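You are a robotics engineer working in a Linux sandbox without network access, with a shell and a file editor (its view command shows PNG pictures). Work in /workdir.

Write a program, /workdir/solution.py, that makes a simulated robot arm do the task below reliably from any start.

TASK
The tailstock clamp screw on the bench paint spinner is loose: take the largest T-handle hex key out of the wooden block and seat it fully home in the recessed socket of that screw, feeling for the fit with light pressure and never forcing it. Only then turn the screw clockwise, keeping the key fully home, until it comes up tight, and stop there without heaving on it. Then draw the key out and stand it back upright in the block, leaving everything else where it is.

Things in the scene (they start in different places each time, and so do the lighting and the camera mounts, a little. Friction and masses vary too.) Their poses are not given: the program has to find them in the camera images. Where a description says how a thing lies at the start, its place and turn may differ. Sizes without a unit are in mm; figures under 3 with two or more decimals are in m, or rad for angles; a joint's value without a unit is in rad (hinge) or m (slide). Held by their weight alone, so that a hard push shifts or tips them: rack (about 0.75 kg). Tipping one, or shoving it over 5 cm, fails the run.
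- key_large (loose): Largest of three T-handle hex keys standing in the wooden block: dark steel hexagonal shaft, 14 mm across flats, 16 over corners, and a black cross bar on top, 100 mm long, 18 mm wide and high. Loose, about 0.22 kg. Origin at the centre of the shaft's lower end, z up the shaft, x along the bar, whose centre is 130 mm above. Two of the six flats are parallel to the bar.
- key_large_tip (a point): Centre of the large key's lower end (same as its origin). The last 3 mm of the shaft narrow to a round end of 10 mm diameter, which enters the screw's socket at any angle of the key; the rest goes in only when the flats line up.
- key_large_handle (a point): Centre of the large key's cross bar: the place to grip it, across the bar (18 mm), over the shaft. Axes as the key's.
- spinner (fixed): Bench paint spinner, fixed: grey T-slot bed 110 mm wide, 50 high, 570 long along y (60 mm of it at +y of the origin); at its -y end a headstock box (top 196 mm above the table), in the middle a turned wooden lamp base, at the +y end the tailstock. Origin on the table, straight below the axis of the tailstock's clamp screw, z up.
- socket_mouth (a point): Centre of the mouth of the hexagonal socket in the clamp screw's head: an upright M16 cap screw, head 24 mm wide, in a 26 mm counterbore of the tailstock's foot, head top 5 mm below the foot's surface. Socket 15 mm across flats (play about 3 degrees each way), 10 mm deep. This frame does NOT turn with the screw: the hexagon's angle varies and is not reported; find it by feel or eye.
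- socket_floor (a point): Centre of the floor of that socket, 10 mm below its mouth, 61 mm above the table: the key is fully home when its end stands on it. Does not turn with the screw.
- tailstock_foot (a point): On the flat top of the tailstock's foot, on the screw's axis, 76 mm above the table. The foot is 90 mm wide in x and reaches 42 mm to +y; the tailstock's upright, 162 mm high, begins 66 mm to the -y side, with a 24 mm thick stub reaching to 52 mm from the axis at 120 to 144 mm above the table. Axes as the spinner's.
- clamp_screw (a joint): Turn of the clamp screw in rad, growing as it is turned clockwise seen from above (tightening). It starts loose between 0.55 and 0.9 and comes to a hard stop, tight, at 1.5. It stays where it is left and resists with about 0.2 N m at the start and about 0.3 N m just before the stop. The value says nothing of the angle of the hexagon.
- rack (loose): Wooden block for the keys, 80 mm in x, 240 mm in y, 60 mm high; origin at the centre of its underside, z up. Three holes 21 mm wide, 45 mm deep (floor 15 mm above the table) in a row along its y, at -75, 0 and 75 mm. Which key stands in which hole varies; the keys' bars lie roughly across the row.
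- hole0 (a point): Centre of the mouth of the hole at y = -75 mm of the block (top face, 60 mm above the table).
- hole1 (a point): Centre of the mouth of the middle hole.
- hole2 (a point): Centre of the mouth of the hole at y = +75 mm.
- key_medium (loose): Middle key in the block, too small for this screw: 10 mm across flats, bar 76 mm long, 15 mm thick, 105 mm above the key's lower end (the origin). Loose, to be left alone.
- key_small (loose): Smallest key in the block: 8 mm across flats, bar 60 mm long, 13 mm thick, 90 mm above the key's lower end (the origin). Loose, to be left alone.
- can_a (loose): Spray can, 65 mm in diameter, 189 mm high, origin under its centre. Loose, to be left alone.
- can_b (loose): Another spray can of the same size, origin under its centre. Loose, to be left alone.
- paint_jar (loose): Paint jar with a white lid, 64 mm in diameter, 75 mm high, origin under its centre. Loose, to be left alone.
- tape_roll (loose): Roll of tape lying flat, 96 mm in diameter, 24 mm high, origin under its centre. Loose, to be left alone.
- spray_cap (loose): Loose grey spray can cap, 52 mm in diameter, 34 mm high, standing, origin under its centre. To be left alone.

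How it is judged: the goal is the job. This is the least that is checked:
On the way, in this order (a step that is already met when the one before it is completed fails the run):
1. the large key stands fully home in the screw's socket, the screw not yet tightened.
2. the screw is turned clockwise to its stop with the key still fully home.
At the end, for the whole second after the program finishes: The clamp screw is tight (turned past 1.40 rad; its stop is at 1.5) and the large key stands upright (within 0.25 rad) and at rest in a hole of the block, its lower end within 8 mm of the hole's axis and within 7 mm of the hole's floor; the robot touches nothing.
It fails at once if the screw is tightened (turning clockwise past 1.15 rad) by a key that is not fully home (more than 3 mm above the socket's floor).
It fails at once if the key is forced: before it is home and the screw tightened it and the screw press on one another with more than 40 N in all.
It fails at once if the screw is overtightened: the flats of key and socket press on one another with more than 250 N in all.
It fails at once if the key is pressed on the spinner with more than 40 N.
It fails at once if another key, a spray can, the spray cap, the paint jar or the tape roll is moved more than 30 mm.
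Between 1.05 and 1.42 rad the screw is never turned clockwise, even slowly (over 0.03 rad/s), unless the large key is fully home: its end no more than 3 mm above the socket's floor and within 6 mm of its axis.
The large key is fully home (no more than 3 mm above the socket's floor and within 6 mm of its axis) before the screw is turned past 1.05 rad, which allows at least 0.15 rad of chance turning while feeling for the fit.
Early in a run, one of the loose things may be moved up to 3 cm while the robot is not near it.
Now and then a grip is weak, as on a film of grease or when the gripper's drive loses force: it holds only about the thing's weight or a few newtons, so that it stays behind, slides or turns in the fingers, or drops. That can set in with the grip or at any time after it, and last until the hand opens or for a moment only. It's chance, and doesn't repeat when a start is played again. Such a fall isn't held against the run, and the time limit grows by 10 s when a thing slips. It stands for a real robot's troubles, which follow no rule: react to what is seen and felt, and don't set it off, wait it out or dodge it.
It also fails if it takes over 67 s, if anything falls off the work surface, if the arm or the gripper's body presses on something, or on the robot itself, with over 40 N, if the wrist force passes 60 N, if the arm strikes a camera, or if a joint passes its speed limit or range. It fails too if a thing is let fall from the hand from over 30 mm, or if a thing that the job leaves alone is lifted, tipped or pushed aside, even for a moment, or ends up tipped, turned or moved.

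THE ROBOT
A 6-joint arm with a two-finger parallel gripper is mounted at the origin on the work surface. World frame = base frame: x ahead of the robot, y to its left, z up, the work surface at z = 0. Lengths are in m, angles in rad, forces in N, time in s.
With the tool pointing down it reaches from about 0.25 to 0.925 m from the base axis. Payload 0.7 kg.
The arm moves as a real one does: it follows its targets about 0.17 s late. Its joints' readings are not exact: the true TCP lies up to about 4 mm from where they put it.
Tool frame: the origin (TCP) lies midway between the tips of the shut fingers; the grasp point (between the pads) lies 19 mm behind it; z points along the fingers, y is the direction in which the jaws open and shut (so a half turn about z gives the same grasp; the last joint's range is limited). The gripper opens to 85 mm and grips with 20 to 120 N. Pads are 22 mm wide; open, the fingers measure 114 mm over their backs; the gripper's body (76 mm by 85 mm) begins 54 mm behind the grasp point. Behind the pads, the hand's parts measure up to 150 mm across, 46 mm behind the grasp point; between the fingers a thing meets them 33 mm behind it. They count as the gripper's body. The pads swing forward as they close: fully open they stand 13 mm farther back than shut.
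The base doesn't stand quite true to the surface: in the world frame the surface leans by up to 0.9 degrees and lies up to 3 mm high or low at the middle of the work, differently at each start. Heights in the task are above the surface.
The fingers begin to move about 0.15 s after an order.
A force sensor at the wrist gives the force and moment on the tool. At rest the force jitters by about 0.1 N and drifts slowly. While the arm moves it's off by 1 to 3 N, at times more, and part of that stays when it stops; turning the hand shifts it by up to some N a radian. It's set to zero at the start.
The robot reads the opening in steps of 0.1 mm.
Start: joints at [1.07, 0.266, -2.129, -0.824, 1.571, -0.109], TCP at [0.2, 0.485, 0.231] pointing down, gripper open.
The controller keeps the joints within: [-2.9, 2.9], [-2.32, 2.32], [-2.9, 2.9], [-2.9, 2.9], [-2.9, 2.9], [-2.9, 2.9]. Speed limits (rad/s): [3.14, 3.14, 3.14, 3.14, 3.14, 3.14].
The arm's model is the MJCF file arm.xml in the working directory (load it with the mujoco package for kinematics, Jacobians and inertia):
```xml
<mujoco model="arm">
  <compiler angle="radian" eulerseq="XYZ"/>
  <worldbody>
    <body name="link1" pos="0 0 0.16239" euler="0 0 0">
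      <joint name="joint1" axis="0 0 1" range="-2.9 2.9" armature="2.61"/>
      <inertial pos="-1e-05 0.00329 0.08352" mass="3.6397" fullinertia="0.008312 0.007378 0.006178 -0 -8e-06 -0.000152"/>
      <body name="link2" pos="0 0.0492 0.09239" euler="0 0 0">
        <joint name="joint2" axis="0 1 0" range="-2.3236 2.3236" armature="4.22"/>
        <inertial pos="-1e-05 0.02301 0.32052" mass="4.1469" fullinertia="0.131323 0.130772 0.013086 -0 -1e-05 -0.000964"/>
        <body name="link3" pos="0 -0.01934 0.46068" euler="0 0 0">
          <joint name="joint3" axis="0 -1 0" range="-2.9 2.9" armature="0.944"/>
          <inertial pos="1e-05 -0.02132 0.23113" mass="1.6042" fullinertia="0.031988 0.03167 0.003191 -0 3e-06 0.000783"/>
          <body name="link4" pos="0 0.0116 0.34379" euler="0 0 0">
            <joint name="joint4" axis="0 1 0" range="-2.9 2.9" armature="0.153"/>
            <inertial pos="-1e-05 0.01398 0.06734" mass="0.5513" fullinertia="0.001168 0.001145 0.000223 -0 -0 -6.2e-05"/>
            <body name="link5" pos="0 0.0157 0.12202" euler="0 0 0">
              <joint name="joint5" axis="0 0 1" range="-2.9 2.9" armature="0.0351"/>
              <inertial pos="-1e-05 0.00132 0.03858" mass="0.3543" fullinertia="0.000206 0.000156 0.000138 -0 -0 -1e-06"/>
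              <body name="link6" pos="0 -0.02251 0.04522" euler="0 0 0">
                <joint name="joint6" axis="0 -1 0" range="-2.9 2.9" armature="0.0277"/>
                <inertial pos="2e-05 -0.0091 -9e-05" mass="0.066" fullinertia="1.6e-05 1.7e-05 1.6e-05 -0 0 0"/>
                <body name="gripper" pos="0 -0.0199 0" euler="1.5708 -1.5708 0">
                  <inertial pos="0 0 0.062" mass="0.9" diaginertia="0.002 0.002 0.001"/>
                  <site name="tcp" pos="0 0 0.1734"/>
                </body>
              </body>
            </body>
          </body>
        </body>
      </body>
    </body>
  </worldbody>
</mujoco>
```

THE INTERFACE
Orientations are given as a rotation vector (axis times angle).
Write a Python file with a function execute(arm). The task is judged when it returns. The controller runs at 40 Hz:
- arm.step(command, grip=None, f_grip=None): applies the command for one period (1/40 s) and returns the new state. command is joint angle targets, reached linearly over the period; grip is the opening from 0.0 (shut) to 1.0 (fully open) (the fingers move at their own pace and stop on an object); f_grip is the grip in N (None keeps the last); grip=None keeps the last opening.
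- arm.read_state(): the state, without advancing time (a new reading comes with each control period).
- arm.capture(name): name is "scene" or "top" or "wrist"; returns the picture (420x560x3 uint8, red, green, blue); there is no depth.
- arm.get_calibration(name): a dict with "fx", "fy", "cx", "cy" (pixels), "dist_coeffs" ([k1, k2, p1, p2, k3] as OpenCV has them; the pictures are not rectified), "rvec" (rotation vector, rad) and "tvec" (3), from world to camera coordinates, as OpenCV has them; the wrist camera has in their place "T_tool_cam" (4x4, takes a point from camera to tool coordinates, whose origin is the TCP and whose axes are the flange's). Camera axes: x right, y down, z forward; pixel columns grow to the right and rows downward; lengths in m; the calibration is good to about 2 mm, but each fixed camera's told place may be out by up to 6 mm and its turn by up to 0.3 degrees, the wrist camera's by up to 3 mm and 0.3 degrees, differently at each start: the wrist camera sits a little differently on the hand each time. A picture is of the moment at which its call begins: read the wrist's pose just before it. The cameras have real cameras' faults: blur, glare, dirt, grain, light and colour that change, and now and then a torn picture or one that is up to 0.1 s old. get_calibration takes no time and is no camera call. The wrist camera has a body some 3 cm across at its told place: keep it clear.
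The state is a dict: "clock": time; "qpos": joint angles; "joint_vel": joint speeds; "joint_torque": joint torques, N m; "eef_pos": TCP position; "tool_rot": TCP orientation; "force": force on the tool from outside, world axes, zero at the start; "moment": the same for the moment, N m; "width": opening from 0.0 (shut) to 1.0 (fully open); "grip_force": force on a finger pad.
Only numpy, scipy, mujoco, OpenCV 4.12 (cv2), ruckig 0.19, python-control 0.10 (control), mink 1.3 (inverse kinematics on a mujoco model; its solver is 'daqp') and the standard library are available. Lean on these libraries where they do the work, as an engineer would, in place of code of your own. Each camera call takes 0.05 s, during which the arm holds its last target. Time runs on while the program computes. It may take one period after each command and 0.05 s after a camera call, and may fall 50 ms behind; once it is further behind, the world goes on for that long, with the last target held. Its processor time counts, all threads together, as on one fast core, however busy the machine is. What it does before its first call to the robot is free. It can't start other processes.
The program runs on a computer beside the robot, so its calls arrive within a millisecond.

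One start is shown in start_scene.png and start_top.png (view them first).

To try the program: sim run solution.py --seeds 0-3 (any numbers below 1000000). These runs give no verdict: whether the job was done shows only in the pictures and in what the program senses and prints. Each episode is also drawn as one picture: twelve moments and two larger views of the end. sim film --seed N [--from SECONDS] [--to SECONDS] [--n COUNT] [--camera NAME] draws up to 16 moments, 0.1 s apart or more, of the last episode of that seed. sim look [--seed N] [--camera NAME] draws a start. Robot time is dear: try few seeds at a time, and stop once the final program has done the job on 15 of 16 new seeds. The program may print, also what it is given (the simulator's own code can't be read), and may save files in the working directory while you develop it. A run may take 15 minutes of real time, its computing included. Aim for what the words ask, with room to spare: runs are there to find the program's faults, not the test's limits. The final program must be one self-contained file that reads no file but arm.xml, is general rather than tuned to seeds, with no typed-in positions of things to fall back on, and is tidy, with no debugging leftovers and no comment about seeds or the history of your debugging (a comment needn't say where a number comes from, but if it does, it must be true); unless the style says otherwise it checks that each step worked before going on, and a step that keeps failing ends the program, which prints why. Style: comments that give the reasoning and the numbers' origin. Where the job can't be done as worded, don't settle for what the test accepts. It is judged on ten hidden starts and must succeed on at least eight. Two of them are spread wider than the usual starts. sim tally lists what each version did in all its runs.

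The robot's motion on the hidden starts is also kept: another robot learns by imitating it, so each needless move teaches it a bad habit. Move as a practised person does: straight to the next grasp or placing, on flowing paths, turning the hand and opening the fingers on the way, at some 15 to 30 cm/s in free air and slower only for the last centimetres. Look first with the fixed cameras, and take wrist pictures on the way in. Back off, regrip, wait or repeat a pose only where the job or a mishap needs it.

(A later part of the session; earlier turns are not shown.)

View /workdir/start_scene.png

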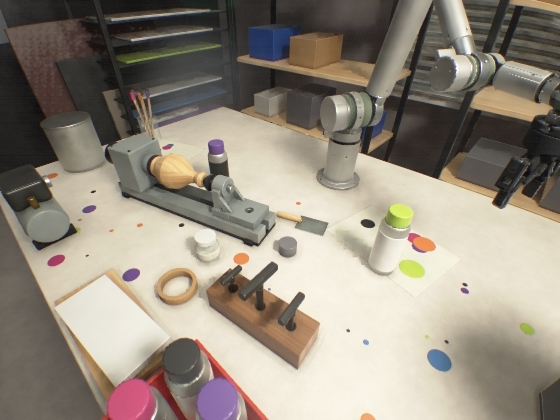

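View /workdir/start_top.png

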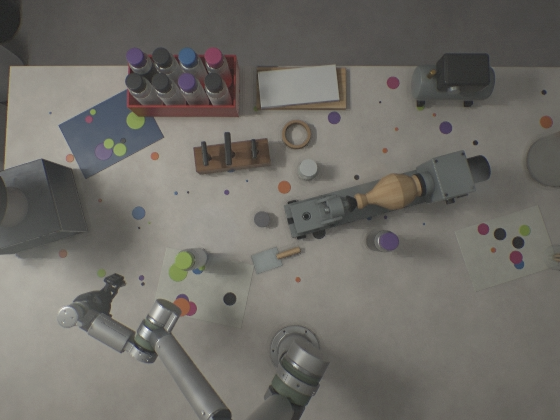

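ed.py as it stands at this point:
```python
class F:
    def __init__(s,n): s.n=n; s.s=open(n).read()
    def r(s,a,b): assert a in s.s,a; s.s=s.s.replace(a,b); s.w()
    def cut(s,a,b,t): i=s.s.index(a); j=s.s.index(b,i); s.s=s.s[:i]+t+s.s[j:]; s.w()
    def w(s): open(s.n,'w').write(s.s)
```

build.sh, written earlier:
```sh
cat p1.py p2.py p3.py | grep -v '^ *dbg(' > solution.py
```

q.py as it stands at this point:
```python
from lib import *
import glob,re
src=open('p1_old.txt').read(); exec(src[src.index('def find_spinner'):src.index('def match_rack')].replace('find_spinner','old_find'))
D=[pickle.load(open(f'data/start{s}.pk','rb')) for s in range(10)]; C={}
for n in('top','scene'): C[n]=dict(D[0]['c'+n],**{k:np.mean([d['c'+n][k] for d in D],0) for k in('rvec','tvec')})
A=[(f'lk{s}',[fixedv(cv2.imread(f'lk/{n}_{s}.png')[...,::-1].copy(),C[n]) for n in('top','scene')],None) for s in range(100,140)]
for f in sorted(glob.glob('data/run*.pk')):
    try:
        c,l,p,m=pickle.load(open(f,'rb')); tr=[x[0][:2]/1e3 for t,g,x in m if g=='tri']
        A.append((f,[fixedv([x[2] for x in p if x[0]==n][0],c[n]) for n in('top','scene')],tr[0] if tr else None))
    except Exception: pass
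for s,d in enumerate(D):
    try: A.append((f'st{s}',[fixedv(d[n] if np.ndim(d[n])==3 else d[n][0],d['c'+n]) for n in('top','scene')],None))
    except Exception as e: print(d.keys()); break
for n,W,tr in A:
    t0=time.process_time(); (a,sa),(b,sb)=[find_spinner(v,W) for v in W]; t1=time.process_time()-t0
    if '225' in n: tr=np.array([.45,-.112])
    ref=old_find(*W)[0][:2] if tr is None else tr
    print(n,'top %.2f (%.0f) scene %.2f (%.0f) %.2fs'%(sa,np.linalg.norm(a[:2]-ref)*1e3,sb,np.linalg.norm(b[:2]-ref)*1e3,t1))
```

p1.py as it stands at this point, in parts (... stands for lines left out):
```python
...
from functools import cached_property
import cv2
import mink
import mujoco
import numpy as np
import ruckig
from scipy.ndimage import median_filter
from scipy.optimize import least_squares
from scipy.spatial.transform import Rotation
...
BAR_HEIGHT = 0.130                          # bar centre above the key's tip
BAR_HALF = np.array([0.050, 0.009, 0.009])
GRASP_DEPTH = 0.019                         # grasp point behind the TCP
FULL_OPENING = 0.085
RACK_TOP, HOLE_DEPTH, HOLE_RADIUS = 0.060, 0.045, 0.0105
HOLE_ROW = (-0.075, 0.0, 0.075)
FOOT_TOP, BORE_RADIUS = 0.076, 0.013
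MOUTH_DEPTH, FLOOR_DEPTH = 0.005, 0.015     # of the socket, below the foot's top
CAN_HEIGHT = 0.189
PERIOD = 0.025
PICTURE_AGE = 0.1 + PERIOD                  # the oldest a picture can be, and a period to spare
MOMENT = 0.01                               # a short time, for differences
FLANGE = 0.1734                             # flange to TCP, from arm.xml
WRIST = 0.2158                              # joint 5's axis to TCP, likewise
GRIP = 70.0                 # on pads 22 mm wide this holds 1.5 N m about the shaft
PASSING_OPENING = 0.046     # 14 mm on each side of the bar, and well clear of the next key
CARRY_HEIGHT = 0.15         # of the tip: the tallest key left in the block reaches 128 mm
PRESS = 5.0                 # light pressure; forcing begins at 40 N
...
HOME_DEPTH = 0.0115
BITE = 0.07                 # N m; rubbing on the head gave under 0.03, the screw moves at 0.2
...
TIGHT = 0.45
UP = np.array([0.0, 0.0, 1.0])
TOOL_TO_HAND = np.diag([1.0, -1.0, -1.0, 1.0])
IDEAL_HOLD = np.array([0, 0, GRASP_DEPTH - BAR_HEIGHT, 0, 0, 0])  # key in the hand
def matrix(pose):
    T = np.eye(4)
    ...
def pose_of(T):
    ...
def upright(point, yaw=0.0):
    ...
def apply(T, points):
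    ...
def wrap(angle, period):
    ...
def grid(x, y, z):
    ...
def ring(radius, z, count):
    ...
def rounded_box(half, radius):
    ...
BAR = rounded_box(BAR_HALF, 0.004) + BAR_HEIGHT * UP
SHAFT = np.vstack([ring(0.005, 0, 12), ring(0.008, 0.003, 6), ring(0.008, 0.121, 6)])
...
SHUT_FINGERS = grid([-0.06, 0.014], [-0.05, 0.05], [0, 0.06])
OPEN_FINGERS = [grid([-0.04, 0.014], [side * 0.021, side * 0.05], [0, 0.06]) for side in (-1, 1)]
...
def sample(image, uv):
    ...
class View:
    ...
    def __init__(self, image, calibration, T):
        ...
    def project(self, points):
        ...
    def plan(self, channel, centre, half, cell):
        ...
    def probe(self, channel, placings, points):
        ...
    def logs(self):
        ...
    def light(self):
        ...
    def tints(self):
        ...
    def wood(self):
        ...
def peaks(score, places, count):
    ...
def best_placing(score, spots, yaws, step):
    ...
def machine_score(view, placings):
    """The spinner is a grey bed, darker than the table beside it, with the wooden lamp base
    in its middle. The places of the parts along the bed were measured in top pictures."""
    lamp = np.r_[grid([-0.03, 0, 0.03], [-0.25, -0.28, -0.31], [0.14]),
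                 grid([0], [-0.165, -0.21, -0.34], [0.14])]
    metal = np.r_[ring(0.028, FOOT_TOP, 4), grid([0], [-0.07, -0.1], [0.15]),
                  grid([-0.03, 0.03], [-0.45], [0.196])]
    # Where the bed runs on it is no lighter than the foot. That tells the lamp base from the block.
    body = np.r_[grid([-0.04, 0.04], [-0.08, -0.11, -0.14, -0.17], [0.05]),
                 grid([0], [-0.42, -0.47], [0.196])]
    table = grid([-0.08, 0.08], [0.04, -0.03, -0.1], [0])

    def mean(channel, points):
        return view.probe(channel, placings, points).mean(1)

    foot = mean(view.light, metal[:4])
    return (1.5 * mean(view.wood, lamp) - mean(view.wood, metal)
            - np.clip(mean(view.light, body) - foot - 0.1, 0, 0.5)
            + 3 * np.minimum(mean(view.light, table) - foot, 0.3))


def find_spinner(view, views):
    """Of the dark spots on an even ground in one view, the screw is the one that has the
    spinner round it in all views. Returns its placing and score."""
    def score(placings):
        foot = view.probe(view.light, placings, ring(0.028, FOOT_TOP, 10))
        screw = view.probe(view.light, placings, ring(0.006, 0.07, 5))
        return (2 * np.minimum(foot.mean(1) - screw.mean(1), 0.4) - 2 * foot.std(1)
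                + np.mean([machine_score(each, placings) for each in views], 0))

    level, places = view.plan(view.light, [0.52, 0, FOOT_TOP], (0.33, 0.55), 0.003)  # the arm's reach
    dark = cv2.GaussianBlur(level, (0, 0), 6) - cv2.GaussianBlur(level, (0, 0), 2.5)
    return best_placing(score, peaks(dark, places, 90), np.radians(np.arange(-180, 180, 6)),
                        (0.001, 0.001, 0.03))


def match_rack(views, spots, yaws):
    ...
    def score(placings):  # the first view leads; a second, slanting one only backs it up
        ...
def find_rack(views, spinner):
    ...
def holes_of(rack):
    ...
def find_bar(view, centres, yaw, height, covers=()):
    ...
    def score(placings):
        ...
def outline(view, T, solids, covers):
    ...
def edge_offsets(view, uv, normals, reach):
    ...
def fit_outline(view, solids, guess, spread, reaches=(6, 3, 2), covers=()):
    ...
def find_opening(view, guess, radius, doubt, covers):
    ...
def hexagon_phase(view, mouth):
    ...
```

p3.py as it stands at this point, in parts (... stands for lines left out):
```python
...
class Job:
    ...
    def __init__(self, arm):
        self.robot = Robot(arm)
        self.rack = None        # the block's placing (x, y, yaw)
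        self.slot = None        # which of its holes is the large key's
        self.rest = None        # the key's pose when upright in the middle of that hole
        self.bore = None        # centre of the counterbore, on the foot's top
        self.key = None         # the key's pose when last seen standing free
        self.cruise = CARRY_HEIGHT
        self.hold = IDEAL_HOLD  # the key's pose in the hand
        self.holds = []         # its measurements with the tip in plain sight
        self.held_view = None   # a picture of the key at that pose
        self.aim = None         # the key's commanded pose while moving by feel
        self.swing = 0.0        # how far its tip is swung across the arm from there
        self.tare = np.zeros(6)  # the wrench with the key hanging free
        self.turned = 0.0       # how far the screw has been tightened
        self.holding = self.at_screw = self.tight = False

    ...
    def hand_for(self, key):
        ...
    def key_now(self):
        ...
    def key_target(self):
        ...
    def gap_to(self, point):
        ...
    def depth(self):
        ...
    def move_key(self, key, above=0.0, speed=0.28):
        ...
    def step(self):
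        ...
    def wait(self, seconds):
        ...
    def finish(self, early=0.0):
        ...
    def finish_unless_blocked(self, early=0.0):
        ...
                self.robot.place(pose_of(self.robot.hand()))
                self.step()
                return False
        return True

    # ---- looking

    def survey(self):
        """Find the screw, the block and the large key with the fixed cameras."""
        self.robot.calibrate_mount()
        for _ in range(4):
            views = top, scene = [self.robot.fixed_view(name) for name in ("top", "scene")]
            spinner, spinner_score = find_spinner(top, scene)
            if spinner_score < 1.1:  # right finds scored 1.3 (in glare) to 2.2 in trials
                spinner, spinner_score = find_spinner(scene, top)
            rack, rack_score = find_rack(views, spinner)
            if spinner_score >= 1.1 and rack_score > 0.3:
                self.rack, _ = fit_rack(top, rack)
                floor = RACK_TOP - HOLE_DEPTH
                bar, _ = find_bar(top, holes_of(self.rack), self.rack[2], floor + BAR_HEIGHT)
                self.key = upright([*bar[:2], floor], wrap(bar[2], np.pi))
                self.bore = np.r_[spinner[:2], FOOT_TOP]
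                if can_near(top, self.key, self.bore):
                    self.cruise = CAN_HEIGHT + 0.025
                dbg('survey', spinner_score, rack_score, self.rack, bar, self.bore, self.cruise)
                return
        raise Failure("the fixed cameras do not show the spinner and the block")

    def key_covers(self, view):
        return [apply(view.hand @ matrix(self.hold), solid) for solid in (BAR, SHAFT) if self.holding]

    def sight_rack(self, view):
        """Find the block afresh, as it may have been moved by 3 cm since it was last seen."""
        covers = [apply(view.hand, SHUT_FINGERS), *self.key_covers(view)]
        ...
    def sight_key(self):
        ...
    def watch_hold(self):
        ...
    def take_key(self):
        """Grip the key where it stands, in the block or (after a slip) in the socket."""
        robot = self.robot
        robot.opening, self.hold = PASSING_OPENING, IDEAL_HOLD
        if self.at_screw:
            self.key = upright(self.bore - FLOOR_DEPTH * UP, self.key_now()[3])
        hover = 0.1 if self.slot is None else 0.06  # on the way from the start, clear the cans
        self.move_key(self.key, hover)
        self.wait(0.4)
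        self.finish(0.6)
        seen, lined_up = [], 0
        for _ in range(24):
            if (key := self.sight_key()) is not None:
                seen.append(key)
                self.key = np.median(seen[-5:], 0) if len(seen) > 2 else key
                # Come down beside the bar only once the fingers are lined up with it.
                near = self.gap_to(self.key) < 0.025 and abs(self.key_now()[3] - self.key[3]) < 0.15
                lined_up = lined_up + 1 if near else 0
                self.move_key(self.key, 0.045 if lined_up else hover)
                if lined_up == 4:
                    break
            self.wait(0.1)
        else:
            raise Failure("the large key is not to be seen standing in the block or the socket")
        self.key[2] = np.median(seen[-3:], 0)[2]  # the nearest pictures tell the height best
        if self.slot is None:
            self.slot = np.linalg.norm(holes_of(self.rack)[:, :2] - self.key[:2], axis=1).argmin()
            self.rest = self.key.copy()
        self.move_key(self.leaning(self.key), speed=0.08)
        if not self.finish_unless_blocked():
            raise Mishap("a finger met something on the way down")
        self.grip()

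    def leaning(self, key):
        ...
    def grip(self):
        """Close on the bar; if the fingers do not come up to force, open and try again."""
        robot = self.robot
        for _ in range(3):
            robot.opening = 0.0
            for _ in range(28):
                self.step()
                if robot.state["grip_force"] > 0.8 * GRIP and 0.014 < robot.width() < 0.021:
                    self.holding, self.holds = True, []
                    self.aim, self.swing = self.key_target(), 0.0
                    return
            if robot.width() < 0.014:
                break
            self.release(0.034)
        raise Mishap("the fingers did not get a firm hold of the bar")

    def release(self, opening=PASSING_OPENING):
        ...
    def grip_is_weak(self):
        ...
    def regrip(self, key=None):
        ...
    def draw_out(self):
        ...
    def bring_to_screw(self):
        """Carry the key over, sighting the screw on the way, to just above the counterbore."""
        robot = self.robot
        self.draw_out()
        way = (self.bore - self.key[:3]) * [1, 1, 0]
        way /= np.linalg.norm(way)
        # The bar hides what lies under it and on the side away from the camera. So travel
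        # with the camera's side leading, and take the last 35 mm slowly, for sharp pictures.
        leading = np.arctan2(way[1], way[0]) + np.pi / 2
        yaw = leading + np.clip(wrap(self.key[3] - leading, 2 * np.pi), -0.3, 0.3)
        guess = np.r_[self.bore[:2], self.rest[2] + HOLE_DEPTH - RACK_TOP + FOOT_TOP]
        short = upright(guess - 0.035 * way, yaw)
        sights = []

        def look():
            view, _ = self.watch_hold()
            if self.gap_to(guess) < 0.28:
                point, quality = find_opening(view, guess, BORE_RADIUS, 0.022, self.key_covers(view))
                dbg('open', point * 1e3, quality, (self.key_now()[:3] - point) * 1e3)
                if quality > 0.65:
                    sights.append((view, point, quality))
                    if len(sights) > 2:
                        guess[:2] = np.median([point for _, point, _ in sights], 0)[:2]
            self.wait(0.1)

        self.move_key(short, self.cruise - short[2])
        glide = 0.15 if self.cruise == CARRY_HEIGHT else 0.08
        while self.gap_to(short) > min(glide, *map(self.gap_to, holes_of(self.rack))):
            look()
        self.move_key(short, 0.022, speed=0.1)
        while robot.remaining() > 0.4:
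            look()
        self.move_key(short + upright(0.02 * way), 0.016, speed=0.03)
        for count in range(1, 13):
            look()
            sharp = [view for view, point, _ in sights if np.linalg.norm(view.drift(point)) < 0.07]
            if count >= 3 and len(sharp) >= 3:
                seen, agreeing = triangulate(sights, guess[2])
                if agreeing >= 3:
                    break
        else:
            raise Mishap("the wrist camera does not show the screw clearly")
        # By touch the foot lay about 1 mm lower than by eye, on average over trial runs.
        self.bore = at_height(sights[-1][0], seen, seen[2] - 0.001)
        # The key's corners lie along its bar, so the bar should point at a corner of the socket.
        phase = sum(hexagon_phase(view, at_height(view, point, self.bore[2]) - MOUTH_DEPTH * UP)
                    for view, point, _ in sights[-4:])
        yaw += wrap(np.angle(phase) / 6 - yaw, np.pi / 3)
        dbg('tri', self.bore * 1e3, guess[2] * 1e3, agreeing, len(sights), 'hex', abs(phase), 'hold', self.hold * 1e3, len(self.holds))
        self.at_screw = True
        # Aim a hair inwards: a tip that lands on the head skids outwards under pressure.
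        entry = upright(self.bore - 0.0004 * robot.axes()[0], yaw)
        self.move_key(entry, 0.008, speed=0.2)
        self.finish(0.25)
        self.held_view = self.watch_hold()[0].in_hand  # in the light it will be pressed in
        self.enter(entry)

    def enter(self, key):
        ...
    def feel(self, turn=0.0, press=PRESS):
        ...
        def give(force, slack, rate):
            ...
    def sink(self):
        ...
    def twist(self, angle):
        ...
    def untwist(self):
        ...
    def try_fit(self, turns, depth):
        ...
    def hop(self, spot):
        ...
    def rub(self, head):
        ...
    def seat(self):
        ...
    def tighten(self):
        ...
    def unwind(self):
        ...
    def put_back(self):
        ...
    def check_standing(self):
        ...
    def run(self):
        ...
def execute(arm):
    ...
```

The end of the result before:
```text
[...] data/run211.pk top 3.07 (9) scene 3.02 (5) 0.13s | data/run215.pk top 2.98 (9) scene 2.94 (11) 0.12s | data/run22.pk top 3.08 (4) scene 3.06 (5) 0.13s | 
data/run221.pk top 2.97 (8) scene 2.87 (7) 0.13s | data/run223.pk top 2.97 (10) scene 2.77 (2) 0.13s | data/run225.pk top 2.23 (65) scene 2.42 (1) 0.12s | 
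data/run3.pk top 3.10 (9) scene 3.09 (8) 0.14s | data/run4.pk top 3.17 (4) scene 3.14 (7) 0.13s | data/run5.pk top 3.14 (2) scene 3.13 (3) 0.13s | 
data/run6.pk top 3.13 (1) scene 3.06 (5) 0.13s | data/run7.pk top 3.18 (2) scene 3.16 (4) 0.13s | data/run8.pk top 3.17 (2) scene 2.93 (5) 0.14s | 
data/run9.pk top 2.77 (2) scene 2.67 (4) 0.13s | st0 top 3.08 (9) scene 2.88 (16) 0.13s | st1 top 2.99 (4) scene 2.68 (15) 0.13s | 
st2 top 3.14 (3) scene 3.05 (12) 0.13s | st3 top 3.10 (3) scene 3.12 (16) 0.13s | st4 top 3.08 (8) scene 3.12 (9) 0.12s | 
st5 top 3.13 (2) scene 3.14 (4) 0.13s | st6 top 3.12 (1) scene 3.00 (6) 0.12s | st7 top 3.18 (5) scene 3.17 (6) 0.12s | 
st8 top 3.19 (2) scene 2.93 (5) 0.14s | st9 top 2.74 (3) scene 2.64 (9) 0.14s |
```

```bash
cd /workdir && python - <<'EOF'
s=open('/workdir/q.py').read(); s=s[:s.index('for n,W,tr in A:')]+'''
lamp = np.r_[grid([-0.03, 0, 0.03], [-0.25, -0.28, -0.31], [0.14]),grid([0], [-0.165, -0.21, -0.34], [0.14])]
metal = np.r_[ring(0.028, FOOT_TOP, 4), grid([0], [-0.07, -0.1], [0.15]),grid([-0.03, 0.03], [-0.45], [0.196])]
body = np.r_[grid([-0.04, 0.04], [-0.08, -0.11, -0.14, -0.17], [0.05]),grid([0], [-0.42, -0.47], [0.196])]
table = grid([-0.08, 0.08], [0.04, -0.03, -0.1], [0])
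R=[]
for n,W,tr in A:
    if '225' in n: tr=np.array([.45,-.112])
    ref=old_find(*W)[0][:2] if tr is None else tr
    lk=n.startswith('lk'); r=[]
    for v in W[:1] if lk else W:
        level, places = v.plan(v.light, [0.52, 0, FOOT_TOP], (0.33, 0.55), 0.003)
        sp=peaks(cv2.GaussianBlur(level, (0, 0), 6) - cv2.GaussianBlur(level, (0, 0), 2.5),places,90); y=np.radians(np.arange(-180,180,6))
        P=np.c_[np.repeat(sp,60,0),np.tile(y,len(sp))]
        f=v.probe(v.light,P,ring(.028,FOOT_TOP,10)); F=[np.minimum(f.mean(1)-v.probe(v.light,P,ring(.006,.07,5)).mean(1),.4),-f.std(1)]
        G=[]
        for u in W:
            M=lambda c,p:u.probe(c,P,p).mean(1); ft=M(u.light,metal[:4])
            G.append([M(u.wood,lamp),-M(u.wood,metal),-np.clip(M(u.light,body)-ft-.1,0,.5),np.minimum(M(u.light,table)-ft,.3)])
        r.append((np.array(F+list(G[0] if lk else np.mean(G,0))).T,np.linalg.norm(P[:,:2]-ref,axis=1)<.025))
    R.append((n,np.vstack([x[0] for x in r]),np.concatenate([x[1] for x in r])))
import itertools
O=[]
for w in itertools.product((1,2),(2,3,4,6),(1.5,2.5),(1,2),(1,),(1,2,3)):
    mg=sorted(((F@w)[t].max()-(F@w)[~t].max(),n) for n,F,t in R); O.append((np.mean([x for x,_ in mg[:4]])/np.linalg.norm(w),w,[(round(float(x),2),n) for x,n in mg[:4]],min((F@w)[t].max() for n,F,t in R),max((F@w)[~t].max() for n,F,t in R)))
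for o in sorted(O,reverse=True)[:10]: print(o)
'''
open('/workdir/q2.py','w').write(s)
EOF
python q2.py
```

```text
(np.float64(0.0639121062634799), (1, 3, 2.5, 1, 1, 1), [(-0.03, 'lk123'), (0.28, 'data/run225.pk'), (0.43, 'lk100'), (0.44, 'lk116')], np.float64(2.518848101608455), np.float64(2.776822908781469))
(np.float64(0.061105745472023985), (1, 3, 2.5, 2, 1, 1), [(-0.02, 'lk123'), (0.28, 'data/run225.pk'), (0.44, 'lk116'), (0.45, 'st0')], np.float64(2.518848101608455), np.float64(2.7703568655997515))
(np.float64(0.058503764993608584), (1, 2, 2.5, 1, 1, 1), [(-0.03, 'lk123'), (0.23, 'data/run225.pk'), (0.33, 'lk135'), (0.35, 'lk103')], np.float64(2.5259421039372683), np.float64(2.7993822349235415))
(np.float64(0.05737161844518137), (1, 4, 2.5, 2, 1, 1), [(-0.03, 'lk123'), (0.33, 'data/run225.pk'), (0.46, 'data/run16.pk'), (0.48, 'lk100')], np.float64(2.511754099279642), np.float64(2.747797539457679))
(np.float64(0.05724722485897476), (1, 4, 2.5, 1, 1, 1), [(-0.03, 'lk123'), (0.33, 'data/run225.pk'), (0.42, 'lk100'), (0.46, 'data/run16.pk')], np.float64(2.511754099279642), np.float64(2.754263582639396))
(np.float64(0.05683976746195156), (1, 4, 2.5, 2, 1, 2), [(0.16, 'lk123'), (0.22, 'data/run225.pk'), (0.44, 'st0'), (0.47, 'lk100')], np.float64(2.779588758945465), np.float64(2.7651343516190536))
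(np.float64(0.05638175911544795), (1, 3, 2.5, 1, 1, 2), [(0.16, 'lk123'), (0.17, 'data/run225.pk'), (0.36, 'lk103'), (0.37, 'st0')], np.float64(2.812299869954586), np.float64(2.8670868054032326))
(np.float64(0.05627847284665755), (2, 2, 2.5, 1, 1, 1), [(-0.25, 'lk123'), (0.38, 'data/run225.pk'), (0.39, 'lk100'), (0.41, 'st0')], np.float64(2.9043928552418947), np.float64(3.199382240884006))
(np.float64(0.056106439660483176), (2, 3, 2.5, 1, 1, 1), [(-0.25, 'lk123'), (0.43, 'data/run225.pk'), (0.43, 'lk100'), (0.45, 'st0')], np.float64(2.899485061876476), np.float64(3.1768229147419333))
(np.float64(0.055873587992533724), (1, 3, 2.5, 2, 1, 2), [(0.17, 'lk123'), (0.17, 'data/run225.pk'), (0.37, 'st0'), (0.41, 'lk103')], np.float64(2.812299869954586), np.float64(2.839794645376969))
```

```bash
cd /workdir && cat > e_s.py <<'EOF'
from ed import F
a=F('p1.py')
a.r("(1.5 * mean(view.wood, lamp) - mean(view.wood, metal)","(2.5 * mean(view.wood, lamp) - 2 * mean(view.wood, metal)")
a.r("+ 3 * np.minimum(mean(view.light, table)","+ 2 * np.minimum(mean(view.light, table)")
a.cut("def find_spinner(view, views):","    level, places = view.plan(view.light, [0.52",'''def find_spinner(view, views, misses):
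    """Of the dark spots on an even ground in one view, the screw is the one that has the
    spinner round it in all views. Places where the wrist camera has missed it count less.
    Returns its placing and score. The weights were chosen on some 80 start pictures."""
    def score(placings):
        foot = view.probe(view.light, placings, ring(0.028, FOOT_TOP, 10))
        screw = view.probe(view.light, placings, ring(0.006, 0.07, 5))
        return (np.minimum(foot.mean(1) - screw.mean(1), 0.4) - 4 * foot.std(1)
                + np.mean([machine_score(each, placings) for each in views], 0)
                - 0.3 * sum(np.linalg.norm(placings[:, :2] - miss, axis=1) < 0.02 for miss in misses))

''')
c=F('p3.py')
c.cut("    def survey(self):","    def key_covers",'''    def survey_screw(self):
        """Find the screw with the fixed cameras; a glint can hide it from either one.
        Returns the spinner's placing and the views."""
        for _ in range(4):
            views = [self.robot.fixed_view(name) for name in ("top", "scene")]
            spinner, score = max((find_spinner(view, views, self.misses) for view in views),
                                 key=lambda find: find[1])
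            dbg('spinner', spinner, score)
            if score > 2.0:  # right finds scored over 2.5 in trials
                self.bore = np.r_[spinner[:2], FOOT_TOP]
                return spinner, views
        raise Failure("the fixed cameras do not show the spinner")

    def survey(self):
        """Find the screw, the block and the large key with the fixed cameras."""
        self.robot.calibrate_mount()
        for _ in range(4):
            spinner, (top, scene) = self.survey_screw()
            rack, score = find_rack([top, scene], spinner)
            if score > 0.3:
                self.rack, _ = fit_rack(top, rack)
                floor = RACK_TOP - HOLE_DEPTH
                bar, _ = find_bar(top, holes_of(self.rack), self.rack[2], floor + BAR_HEIGHT)
                self.key = upright([*bar[:2], floor], wrap(bar[2], np.pi))
                if can_near(top, self.key, self.bore):
                    self.cruise = CAN_HEIGHT + 0.025
                dbg('survey', score, self.rack, bar, self.bore, self.cruise)
                return
        raise Failure("the fixed cameras do not show the block")

''')
c.r("""        self.key = None         #""","""        self.misses = []        # places where the wrist camera did not find it
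        self.key = None         #""")
c.r("""        robot = self.robot
        self.draw_out()
        way =""","""        robot = self.robot
        if self.misses:
            self.survey_screw()
        self.draw_out()
        way =""")
c.r("""            raise Mishap("the wrist camera does not show the screw clearly")""","""            self.misses.append(self.bore[:2])
            raise Mishap("the wrist camera does not show the screw clearly")""")
EOF
python e_s.py; sed -i 's/find_spinner(v,W)/find_spinner(v,W,[])/' q.py;  python q.py | awk '{w=($3>$6)?$4:$7; m=($3>$6)?$3:$6; printf "%s %s top%s best%s | ", $1,m,$4,w; if(NR%4==0) print ""}'
```

```text
lk100 2.69 top(3) best(23) | lk101 3.07 top(0) best(35) | lk102 3.42 top(6) best(6) | lk103 3.30 top(4) best(4) | 
lk104 3.42 top(5) best(5) | lk105 3.02 top(7) best(7) | lk106 3.14 top(2) best(22) | lk107 3.10 top(4) best(30) | 
lk108 3.16 top(1) best(1) | lk109 3.31 top(4) best(4) | lk110 3.31 top(7) best(7) | lk111 3.28 top(4) best(4) | 
lk112 2.93 top(3) best(3) | lk113 2.86 top(6) best(6) | lk114 3.36 top(3) best(3) | lk115 3.23 top(7) best(7) | 
lk116 3.10 top(0) best(0) | lk117 2.88 top(8) best(53) | lk118 2.65 top(2) best(2) | lk119 2.55 top(7) best(7) | 
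lk120 3.38 top(3) best(3) | lk121 3.34 top(4) best(4) | lk122 3.14 top(4) best(4) | lk123 2.83 top(4) best(24) | 
lk124 3.30 top(4) best(4) | lk125 3.03 top(2) best(40) | lk126 3.14 top(2) best(2) | lk127 2.53 top(1) best(1) | 
lk128 2.93 top(4) best(4) | lk129 3.21 top(6) best(36) | lk130 2.82 top(6) best(6) | lk131 3.33 top(8) best(16) | 
lk132 3.25 top(9) best(9) | lk133 2.99 top(6) best(6) | lk134 3.09 top(7) best(7) | lk135 3.16 top(11) best(11) | 
lk136 3.12 top(2) best(34) | lk137 3.19 top(3) best(3) | lk138 3.33 top(5) best(5) | lk139 3.46 top(3) best(3) | 
data/run0.pk 3.45 top(11) best(11) | data/run107.pk 3.17 top(5) best(10) | data/run11.pk 3.13 top(7) best(7) | data/run119.pk 3.14 top(12) best(12) | 
data/run12.pk 3.15 top(2) best(2) | data/run123.pk 3.17 top(5) best(5) | data/run127.pk 3.26 top(3) best(3) | data/run13.pk 3.41 top(3) best(3) | 
data/run14.pk 3.47 top(8) best(8) | data/run15.pk 3.44 top(8) best(8) | data/run16.pk 3.24 top(9) best(9) | data/run17.pk 3.39 top(14) best(14) | 
data/run18.pk 3.41 top(5) best(5) | data/run19.pk 3.44 top(3) best(3) | data/run20.pk 3.46 top(11) best(11) | data/run202.pk 3.47 top(2) best(2) | 
data/run21.pk 3.17 top(12) best(12) | data/run211.pk 3.37 top(9) best(9) | data/run215.pk 3.33 top(9) best(9) | data/run22.pk 3.37 top(3) best(3) | 
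data/run221.pk 3.29 top(8) best(8) | data/run223.pk 3.30 top(10) best(10) | data/run225.pk 2.93 top(65) best(1) | data/run3.pk 3.37 top(9) best(8) | 
data/run4.pk 3.44 top(4) best(4) | data/run5.pk 3.42 top(2) best(2) | data/run6.pk 3.36 top(1) best(1) | data/run7.pk 3.48 top(2) best(2) | 
data/run8.pk 3.44 top(2) best(2) | data/run9.pk 3.19 top(2) best(2) | st0 3.40 top(9) best(9) | st1 3.32 top(4) best(4) | 
st2 3.37 top(3) best(3) | st3 3.39 top(3) best(17) | st4 3.42 top(8) best(9) | st5 3.42 top(2) best(2) | 
st6 3.35 top(1) best(1) | st7 3.47 top(5) best(5) | st8 3.48 top(2) best(2) | st9 3.16 top(3) best(3) |
```

```bash
cd /workdir && cat > e_r.py <<'EOF'
from ed import F
c=F('p3.py')
c.cut("            spinner, score = max((find_spinner","            dbg('spinner'","""            finds = [find_spinner(view, views, self.misses) for view in views]
            spinner, score = max(finds, key=lambda find: find[1])
            if np.linalg.norm((finds[0][0] - spinner)[:2]) < 0.03:
                spinner = finds[0][0]  # seen from above, an error in height hardly shifts it
""")
EOF
python e_r.py; sh build.sh; awk 'length>110' solution.py; md5sum solution.py; sim run solution.py --seeds 225 | grep -v printed:;  sim run solution.py --seeds 228-231 | grep -v printed:
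```

```text
2ad66db2ad20e5ec37077d897ef696c9  solution.py
seed 225: ran (22.39 s, 0.12 s of it while the program computed)
  peaks (forces smoothed over 0.04 s; joint_speed as a share of its limit): {'wrist_N': 19.46, 'joint_speed': 0.2}
    Done: the screw is tight and the key stands in the block.
seed 225 drawn, picture: /workdir/pics/film_94_225.png
1 run
seed 228: ran (22.74 s, 0.09 s of it while the program computed)
  peaks (forces smoothed over 0.04 s; joint_speed as a share of its limit): {'wrist_N': 14.27, 'joint_speed': 0.19}
    Done: the screw is tight and the key stands in the block.
seed 229: ran (21.95 s, 0.1 s of it while the program computed)
  peaks (forces smoothed over 0.04 s; joint_speed as a share of its limit): {'wrist_N': 16.31, 'joint_speed': 0.2}
    Done: the screw is tight and the key stands in the block.
seed 230: ran (22.23 s, 0.23 s of it while the program computed)
  peaks (forces smoothed over 0.04 s; joint_speed as a share of its limit): {'wrist_N': 14.65, 'joint_speed': 0.19}
    Done: the screw is tight and the key stands in the block.
seed 231: ran (21.0 s, 0.17 s of it while the program computed)
  peaks (forces smoothed over 0.04 s; joint_speed as a share of its limit): {'wrist_N': 9.86, 'joint_speed': 0.26}
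    Done: the screw is tight and the key stands in the block.
seed 228 drawn, picture: /workdir/pics/film_98_228.png
seed 229 drawn, picture: /workdir/pics/film_98_229.png
seed 230 drawn, picture: /workdir/pics/film_98_230.png
seed 231 drawn, picture: /workdir/pics/film_98_231.png
4 run
```

```bash
cd /workdir && sim run solution.py --seeds 232-235 | grep -v printed:
```

```text
seed 232: ran (21.87 s, 0.12 s of it while the program computed)
  peaks (forces smoothed over 0.04 s; joint_speed as a share of its limit): {'wrist_N': 18.83, 'joint_speed': 0.19}
    Done: the screw is tight and the key stands in the block.
seed 233: ran (31.41 s, 0.11 s of it while the program computed)
  peaks (forces smoothed over 0.04 s; joint_speed as a share of its limit): {'wrist_N': 18.5, 'joint_speed': 0.22}
    Done: the screw is tight and the key stands in the block.
seed 234: ran (22.04 s, 0.09 s of it while the program computed)
  peaks (forces smoothed over 0.04 s; joint_speed as a share of its limit): {'wrist_N': 22.31, 'joint_speed': 0.31}
    Done: the screw is tight and the key stands in the block.
seed 235: ran (23.13 s, 0.21 s of it while the program computed)
  peaks (forces smoothed over 0.04 s; joint_speed as a share of its limit): {'wrist_N': 13.93, 'joint_speed': 0.22}
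    Done: the screw is tight and the key stands in the block.
seed 232 drawn, picture: /workdir/pics/film_102_232.png
seed 233 drawn, picture: /workdir/pics/film_102_233.png
seed 234 drawn, picture: /workdir/pics/film_102_234.png
seed 235 drawn, picture: /workdir/pics/film_102_235.png
4 run
```

```bash
cd /workdir && sim run solution.py --seeds 236-239 | grep -v printed:
```

```text
seed 236: ran (22.59 s, 0.19 s of it while the program computed)
  peaks (forces smoothed over 0.04 s; joint_speed as a share of its limit): {'wrist_N': 12.82, 'joint_speed': 0.32}
    Done: the screw is tight and the key stands in the block.
seed 237: ran (23.67 s, 0.12 s of it while the program computed)
  peaks (forces smoothed over 0.04 s; joint_speed as a share of its limit): {'wrist_N': 11.98, 'joint_speed': 0.24}
    Done: the screw is tight and the key stands in the block.
seed 238: ran (22.57 s, 0.19 s of it while the program computed)
  peaks (forces smoothed over 0.04 s; joint_speed as a share of its limit): {'wrist_N': 15.68, 'joint_speed': 0.25}
    Done: the screw is tight and the key stands in the block.
seed 239: ran (20.98 s, 0.16 s of it while the program computed)
  peaks (forces smoothed over 0.04 s; joint_speed as a share of its limit): {'wrist_N': 12.24, 'joint_speed': 0.24}
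    Done: the screw is tight and the key stands in the block.
seed 236 drawn, picture: /workdir/pics/film_106_236.png
seed 237 drawn, picture: /workdir/pics/film_106_237.png
seed 238 drawn, picture: /workdir/pics/film_106_238.png
seed 239 drawn, picture: /workdir/pics/film_106_239.png
4 run
```

```bash
cd /workdir && sim run solution.py --seeds 240-243 | grep -v printed:; python - <<'EOF'
import cv2,glob,numpy as np
I=[]
for s in range(228,244):
    im=cv2.imread(glob.glob(f'/workdir/pics/film_*_{s}.png')[0]); a=cv2.resize(im[675:,:600][100:350,100:500],(400,250)); b=np.hstack([im[40:200,50:250],im[490:650,950:1150]])
    cv2.putText(a,str(s),(5,20),0,.7,(0,0,255),2); I.append(np.vstack([a,b]))
cv2.imwrite('/workdir/m.png',np.vstack([np.hstack(I[i:i+4]) for i in range(0,16,4)]))
EOF
```

View /workdir/m.png

```text
seed 240: ran (23.41 s, 0.16 s of it while the program computed)
  peaks (forces smoothed over 0.04 s; joint_speed as a share of its limit): {'wrist_N': 12.83, 'joint_speed': 0.23}
    Done: the screw is tight and the key stands in the block.
seed 241: ran (22.17 s, 0.1 s of it while the program computed)
  peaks (forces smoothed over 0.04 s; joint_speed as a share of its limit): {'wrist_N': 15.78, 'joint_speed': 0.2}
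    Done: the screw is tight and the key stands in the block.
seed 242: ran (21.72 s, 0.12 s of it while the program computed)
  peaks (forces smoothed over 0.04 s; joint_speed as a share of its limit): {'wrist_N': 13.67, 'joint_speed': 0.18}
    Done: the screw is tight and the key stands in the block.
seed 243: ran (21.73 s, 0.11 s of it while the program computed)
  peaks (forces smoothed over 0.04 s; joint_speed as a share of its limit): {'wrist_N': 16.35, 'joint_speed': 0.17}
    Done: the screw is tight and the key stands in the block.
seed 240 drawn, picture: /workdir/pics/film_110_240.png
seed 241 drawn, picture: /workdir/pics/film_110_241.png
seed 242 drawn, picture: /workdir/pics/film_110_242.png
seed 243 drawn, picture: /workdir/pics/film_110_243.png
4 run
```

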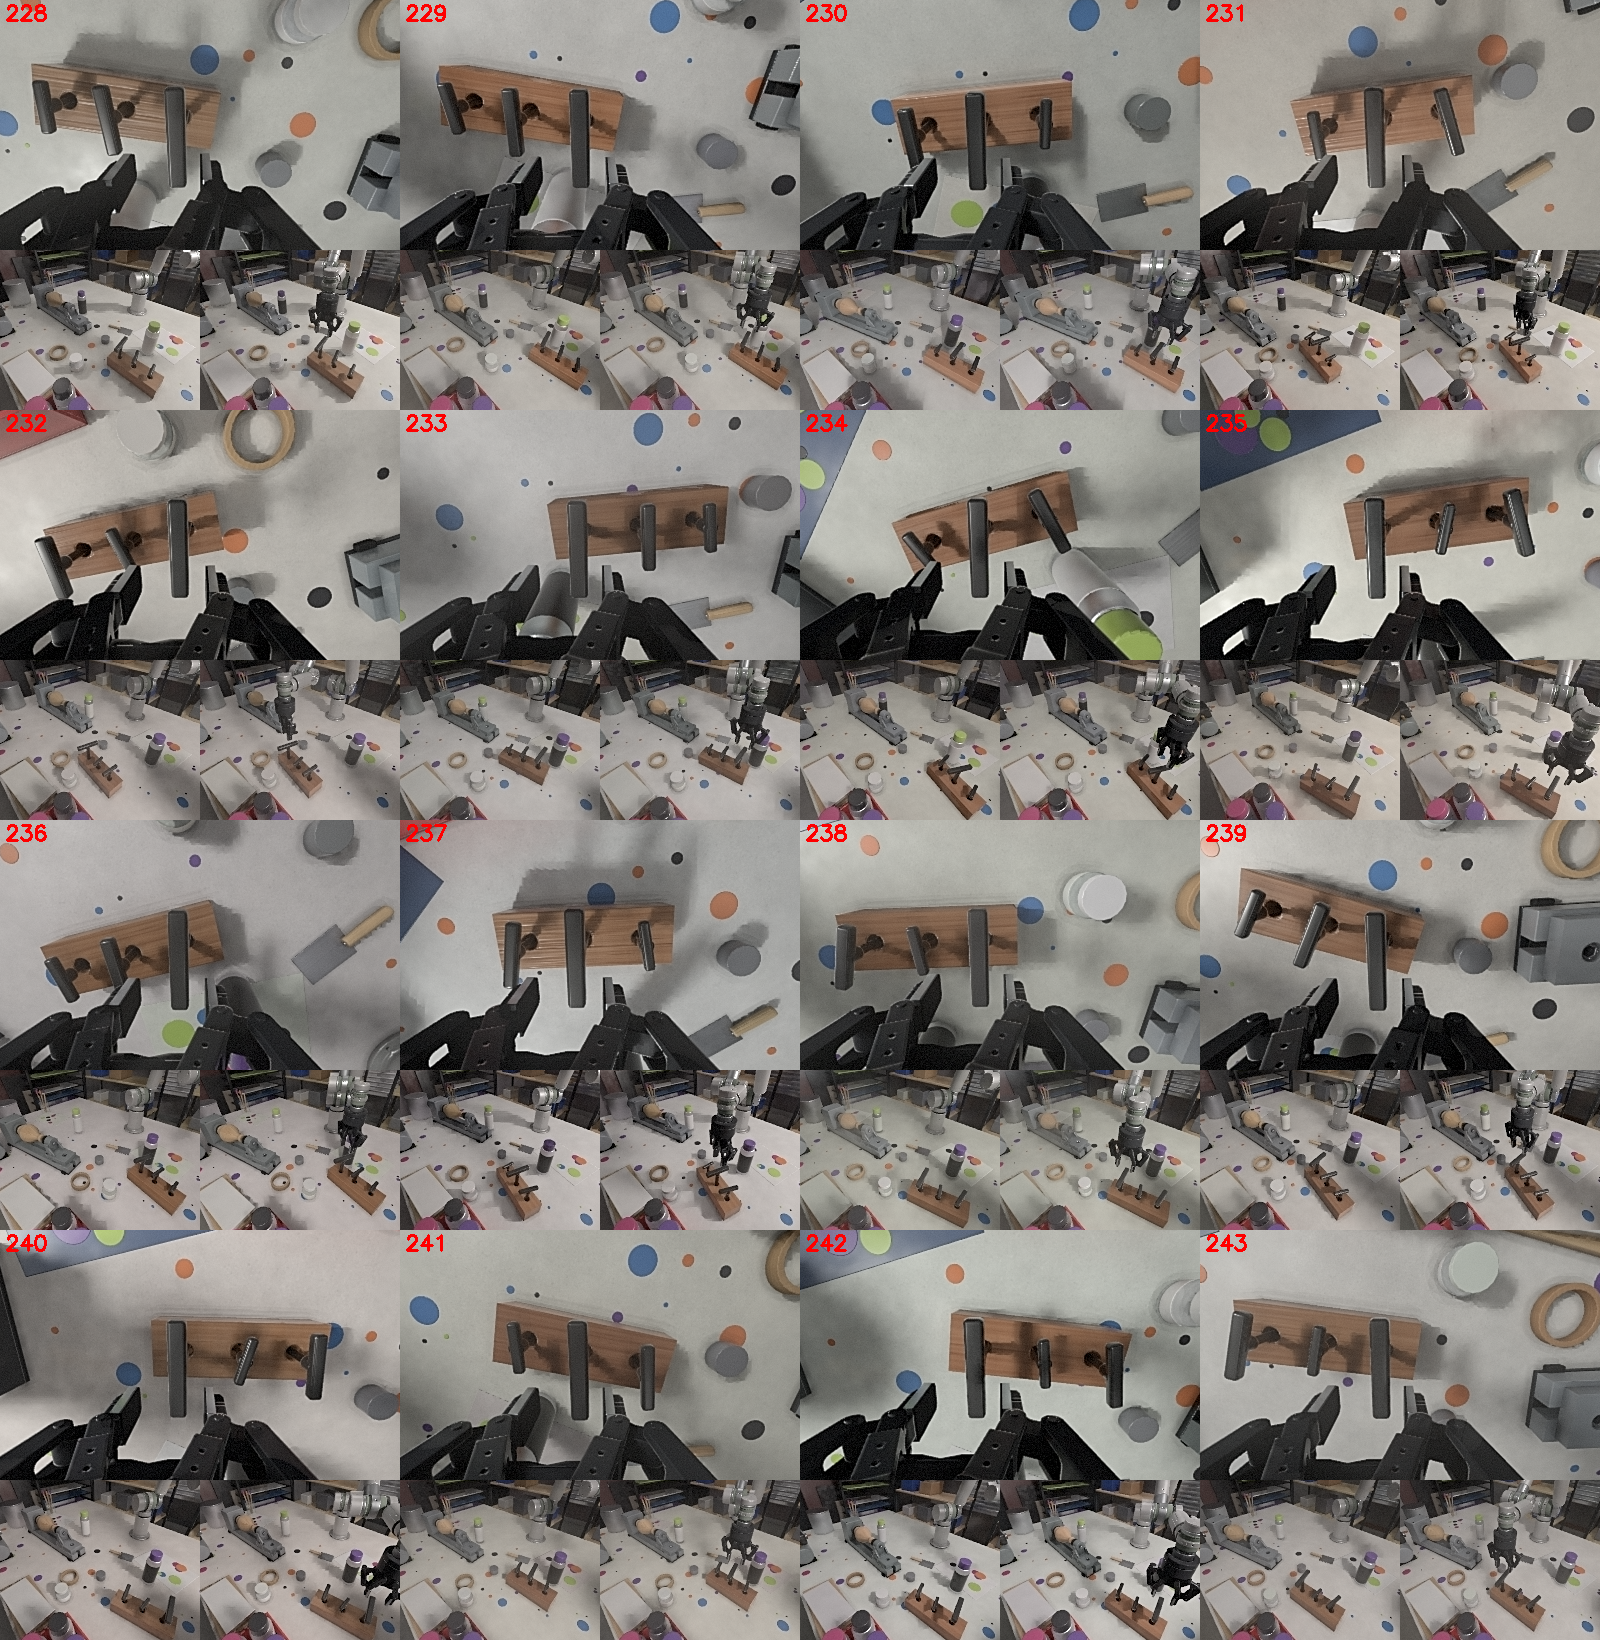

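```bash
cd /workdir && md5sum solution.py; wc -l solution.py; grep -n -i 'dbg\|seed\|pickle\|open(' solution.py; sim tally | tail -25; sim film --seed 233 --from 8 --to 24 --n 12 --camera wrist | tail -1
```

```text
2ad66db2ad20e5ec37077d897ef696c9  solution.py
1247 solution.py
versions 1-21: 57 runs
version 22, dev.py: 3 runs, on seeds 202,211,215; peak wrist force 19 N, highest fall 2 mm, largest shift of a thing to be left alone 2 mm
version 23, solution.py: 12 runs, on seeds 204-215; peak wrist force 21 N, highest fall 2 mm, largest shift of a thing to be left alone 13 mm
version 24, dev.py: 2 runs, on seeds 211,215; peak wrist force 18 N, highest fall 0 mm, largest shift of a thing to be left alone 1 mm
version 25, solution.py: 8 runs, on seeds 216-223; peak wrist force 15 N, highest fall 0 mm, largest shift of a thing to be left alone 2 mm
version 26, dev.py: 1 runs, on seeds 223; peak wrist force 10 N, highest fall 0 mm, largest shift of a thing to be left alone 2 mm
version 27, dev.py: 2 runs, on seeds 221,223; peak wrist force 15 N, highest fall 0 mm, largest shift of a thing to be left alone 1 mm
version 28, dev.py: 1 runs, on seeds 223; peak wrist force 26 N, highest fall 0 mm, largest shift of a thing to be left alone 2 mm
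version 29, dev.py: 1 runs, on seeds 223; peak wrist force 17 N, highest fall 0 mm, largest shift of a thing to be left alone 21 mm
version 30, dev.py: 1 runs, on seeds 223; peak wrist force 18 N, highest fall 0 mm, largest shift of a thing to be left alone 21 mm
version 31, solution.py: 4 runs, on seeds 224-227; peak wrist force 18 N, highest fall 0 mm, largest shift of a thing to be left alone 2 mm
version 32, dev.py: 1 runs, on seeds 225; peak wrist force 5 N, highest fall 0 mm, largest shift of a thing to be left alone 2 mm
version 33, solution.py as it stands: 17 runs, on seeds 225,228-243; peak wrist force 22 N, highest fall 0 mm, largest shift of a thing to be left alone 2 mm
picture: /workdir/pics/part_6_233.png
```

```bash
cd /workdir && python - <<'EOF'
import cv2,glob,numpy as np
I=[]
for s in range(204,216):
    f=sorted(glob.glob(f'/workdir/pics/film_*_{s}.png'))[0]; im=cv2.imread(f); a=im[:225,:300]; b=im[450:675,900:]
    g=lambda x:cv2.cvtColor(x,cv2.COLOR_BGR2GRAY); d=cv2.resize(cv2.merge([g(a),g(a),g(b)])[50:200,50:250],None,fx=2,fy=2)
    cv2.putText(d,str(s),(5,20),0,.7,(0,255,0),2); I.append(d)
cv2.imwrite('/workdir/m.png',np.vstack([np.hstack(I[i:i+4]) for i in range(0,12,4)]))
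EOF
```

View /workdir/m.png

View /workdir/pics/part_6_233.png

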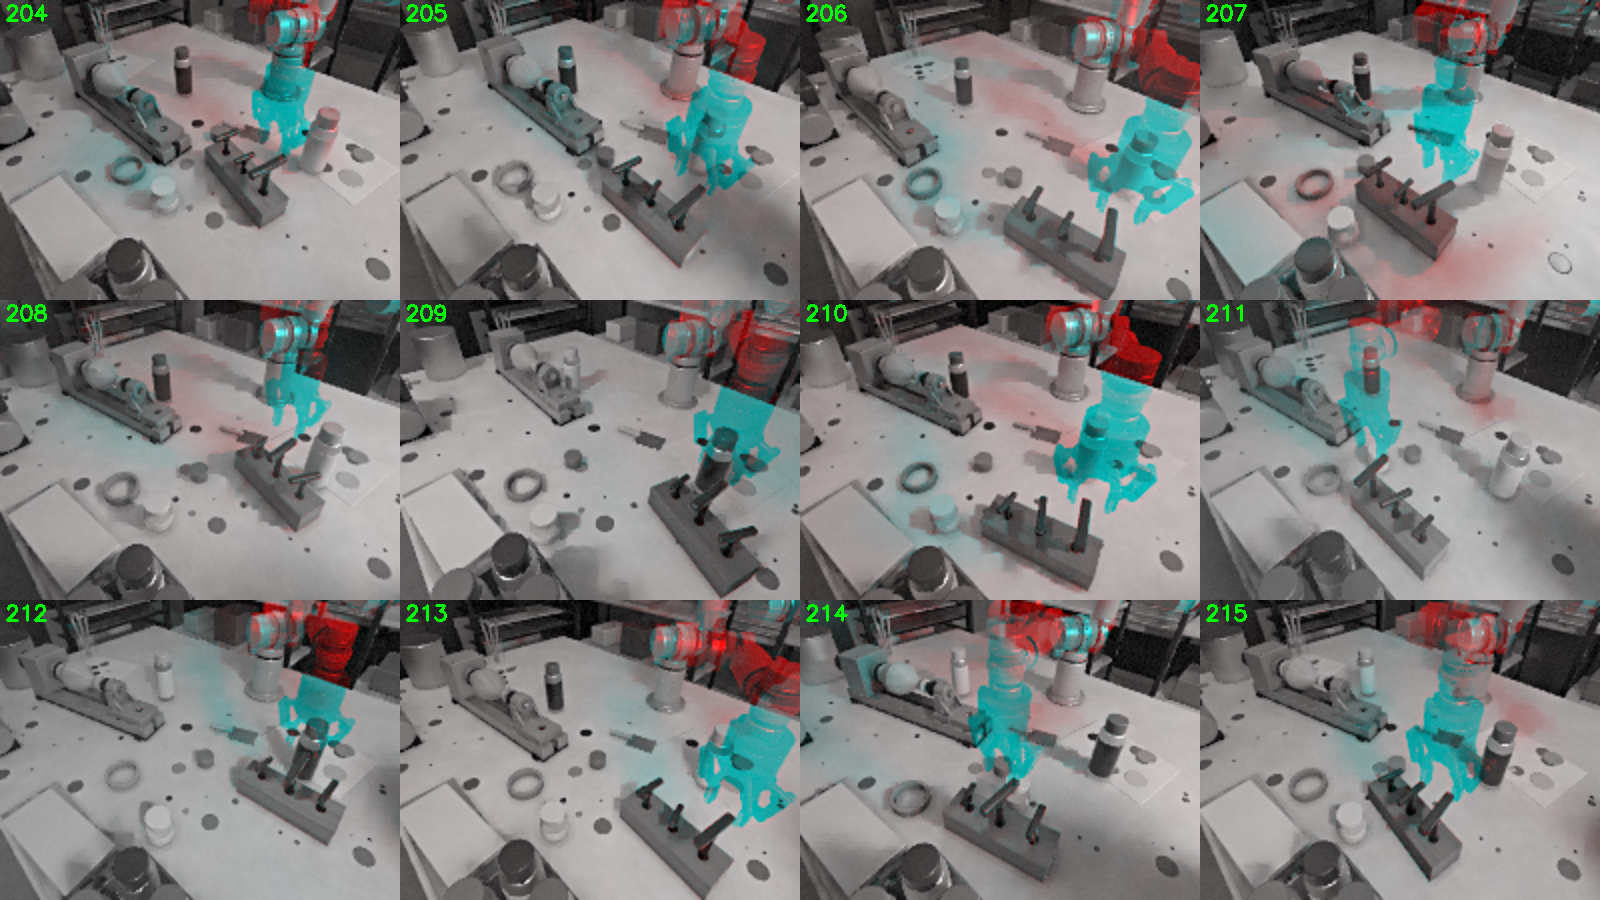

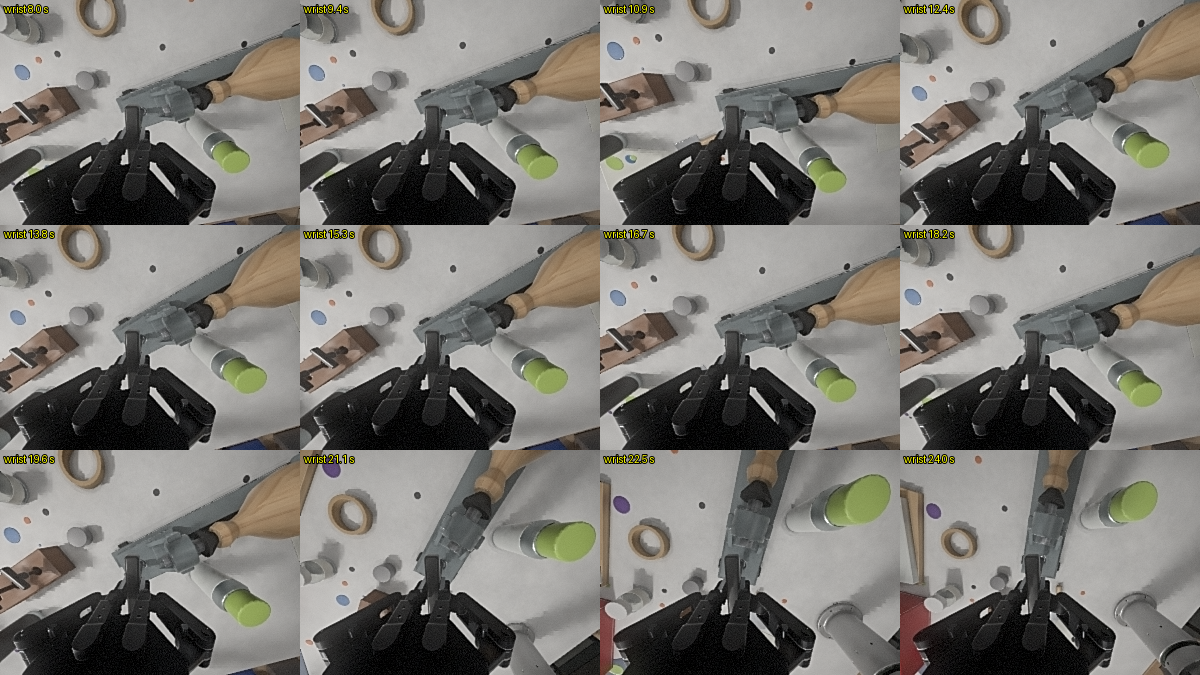

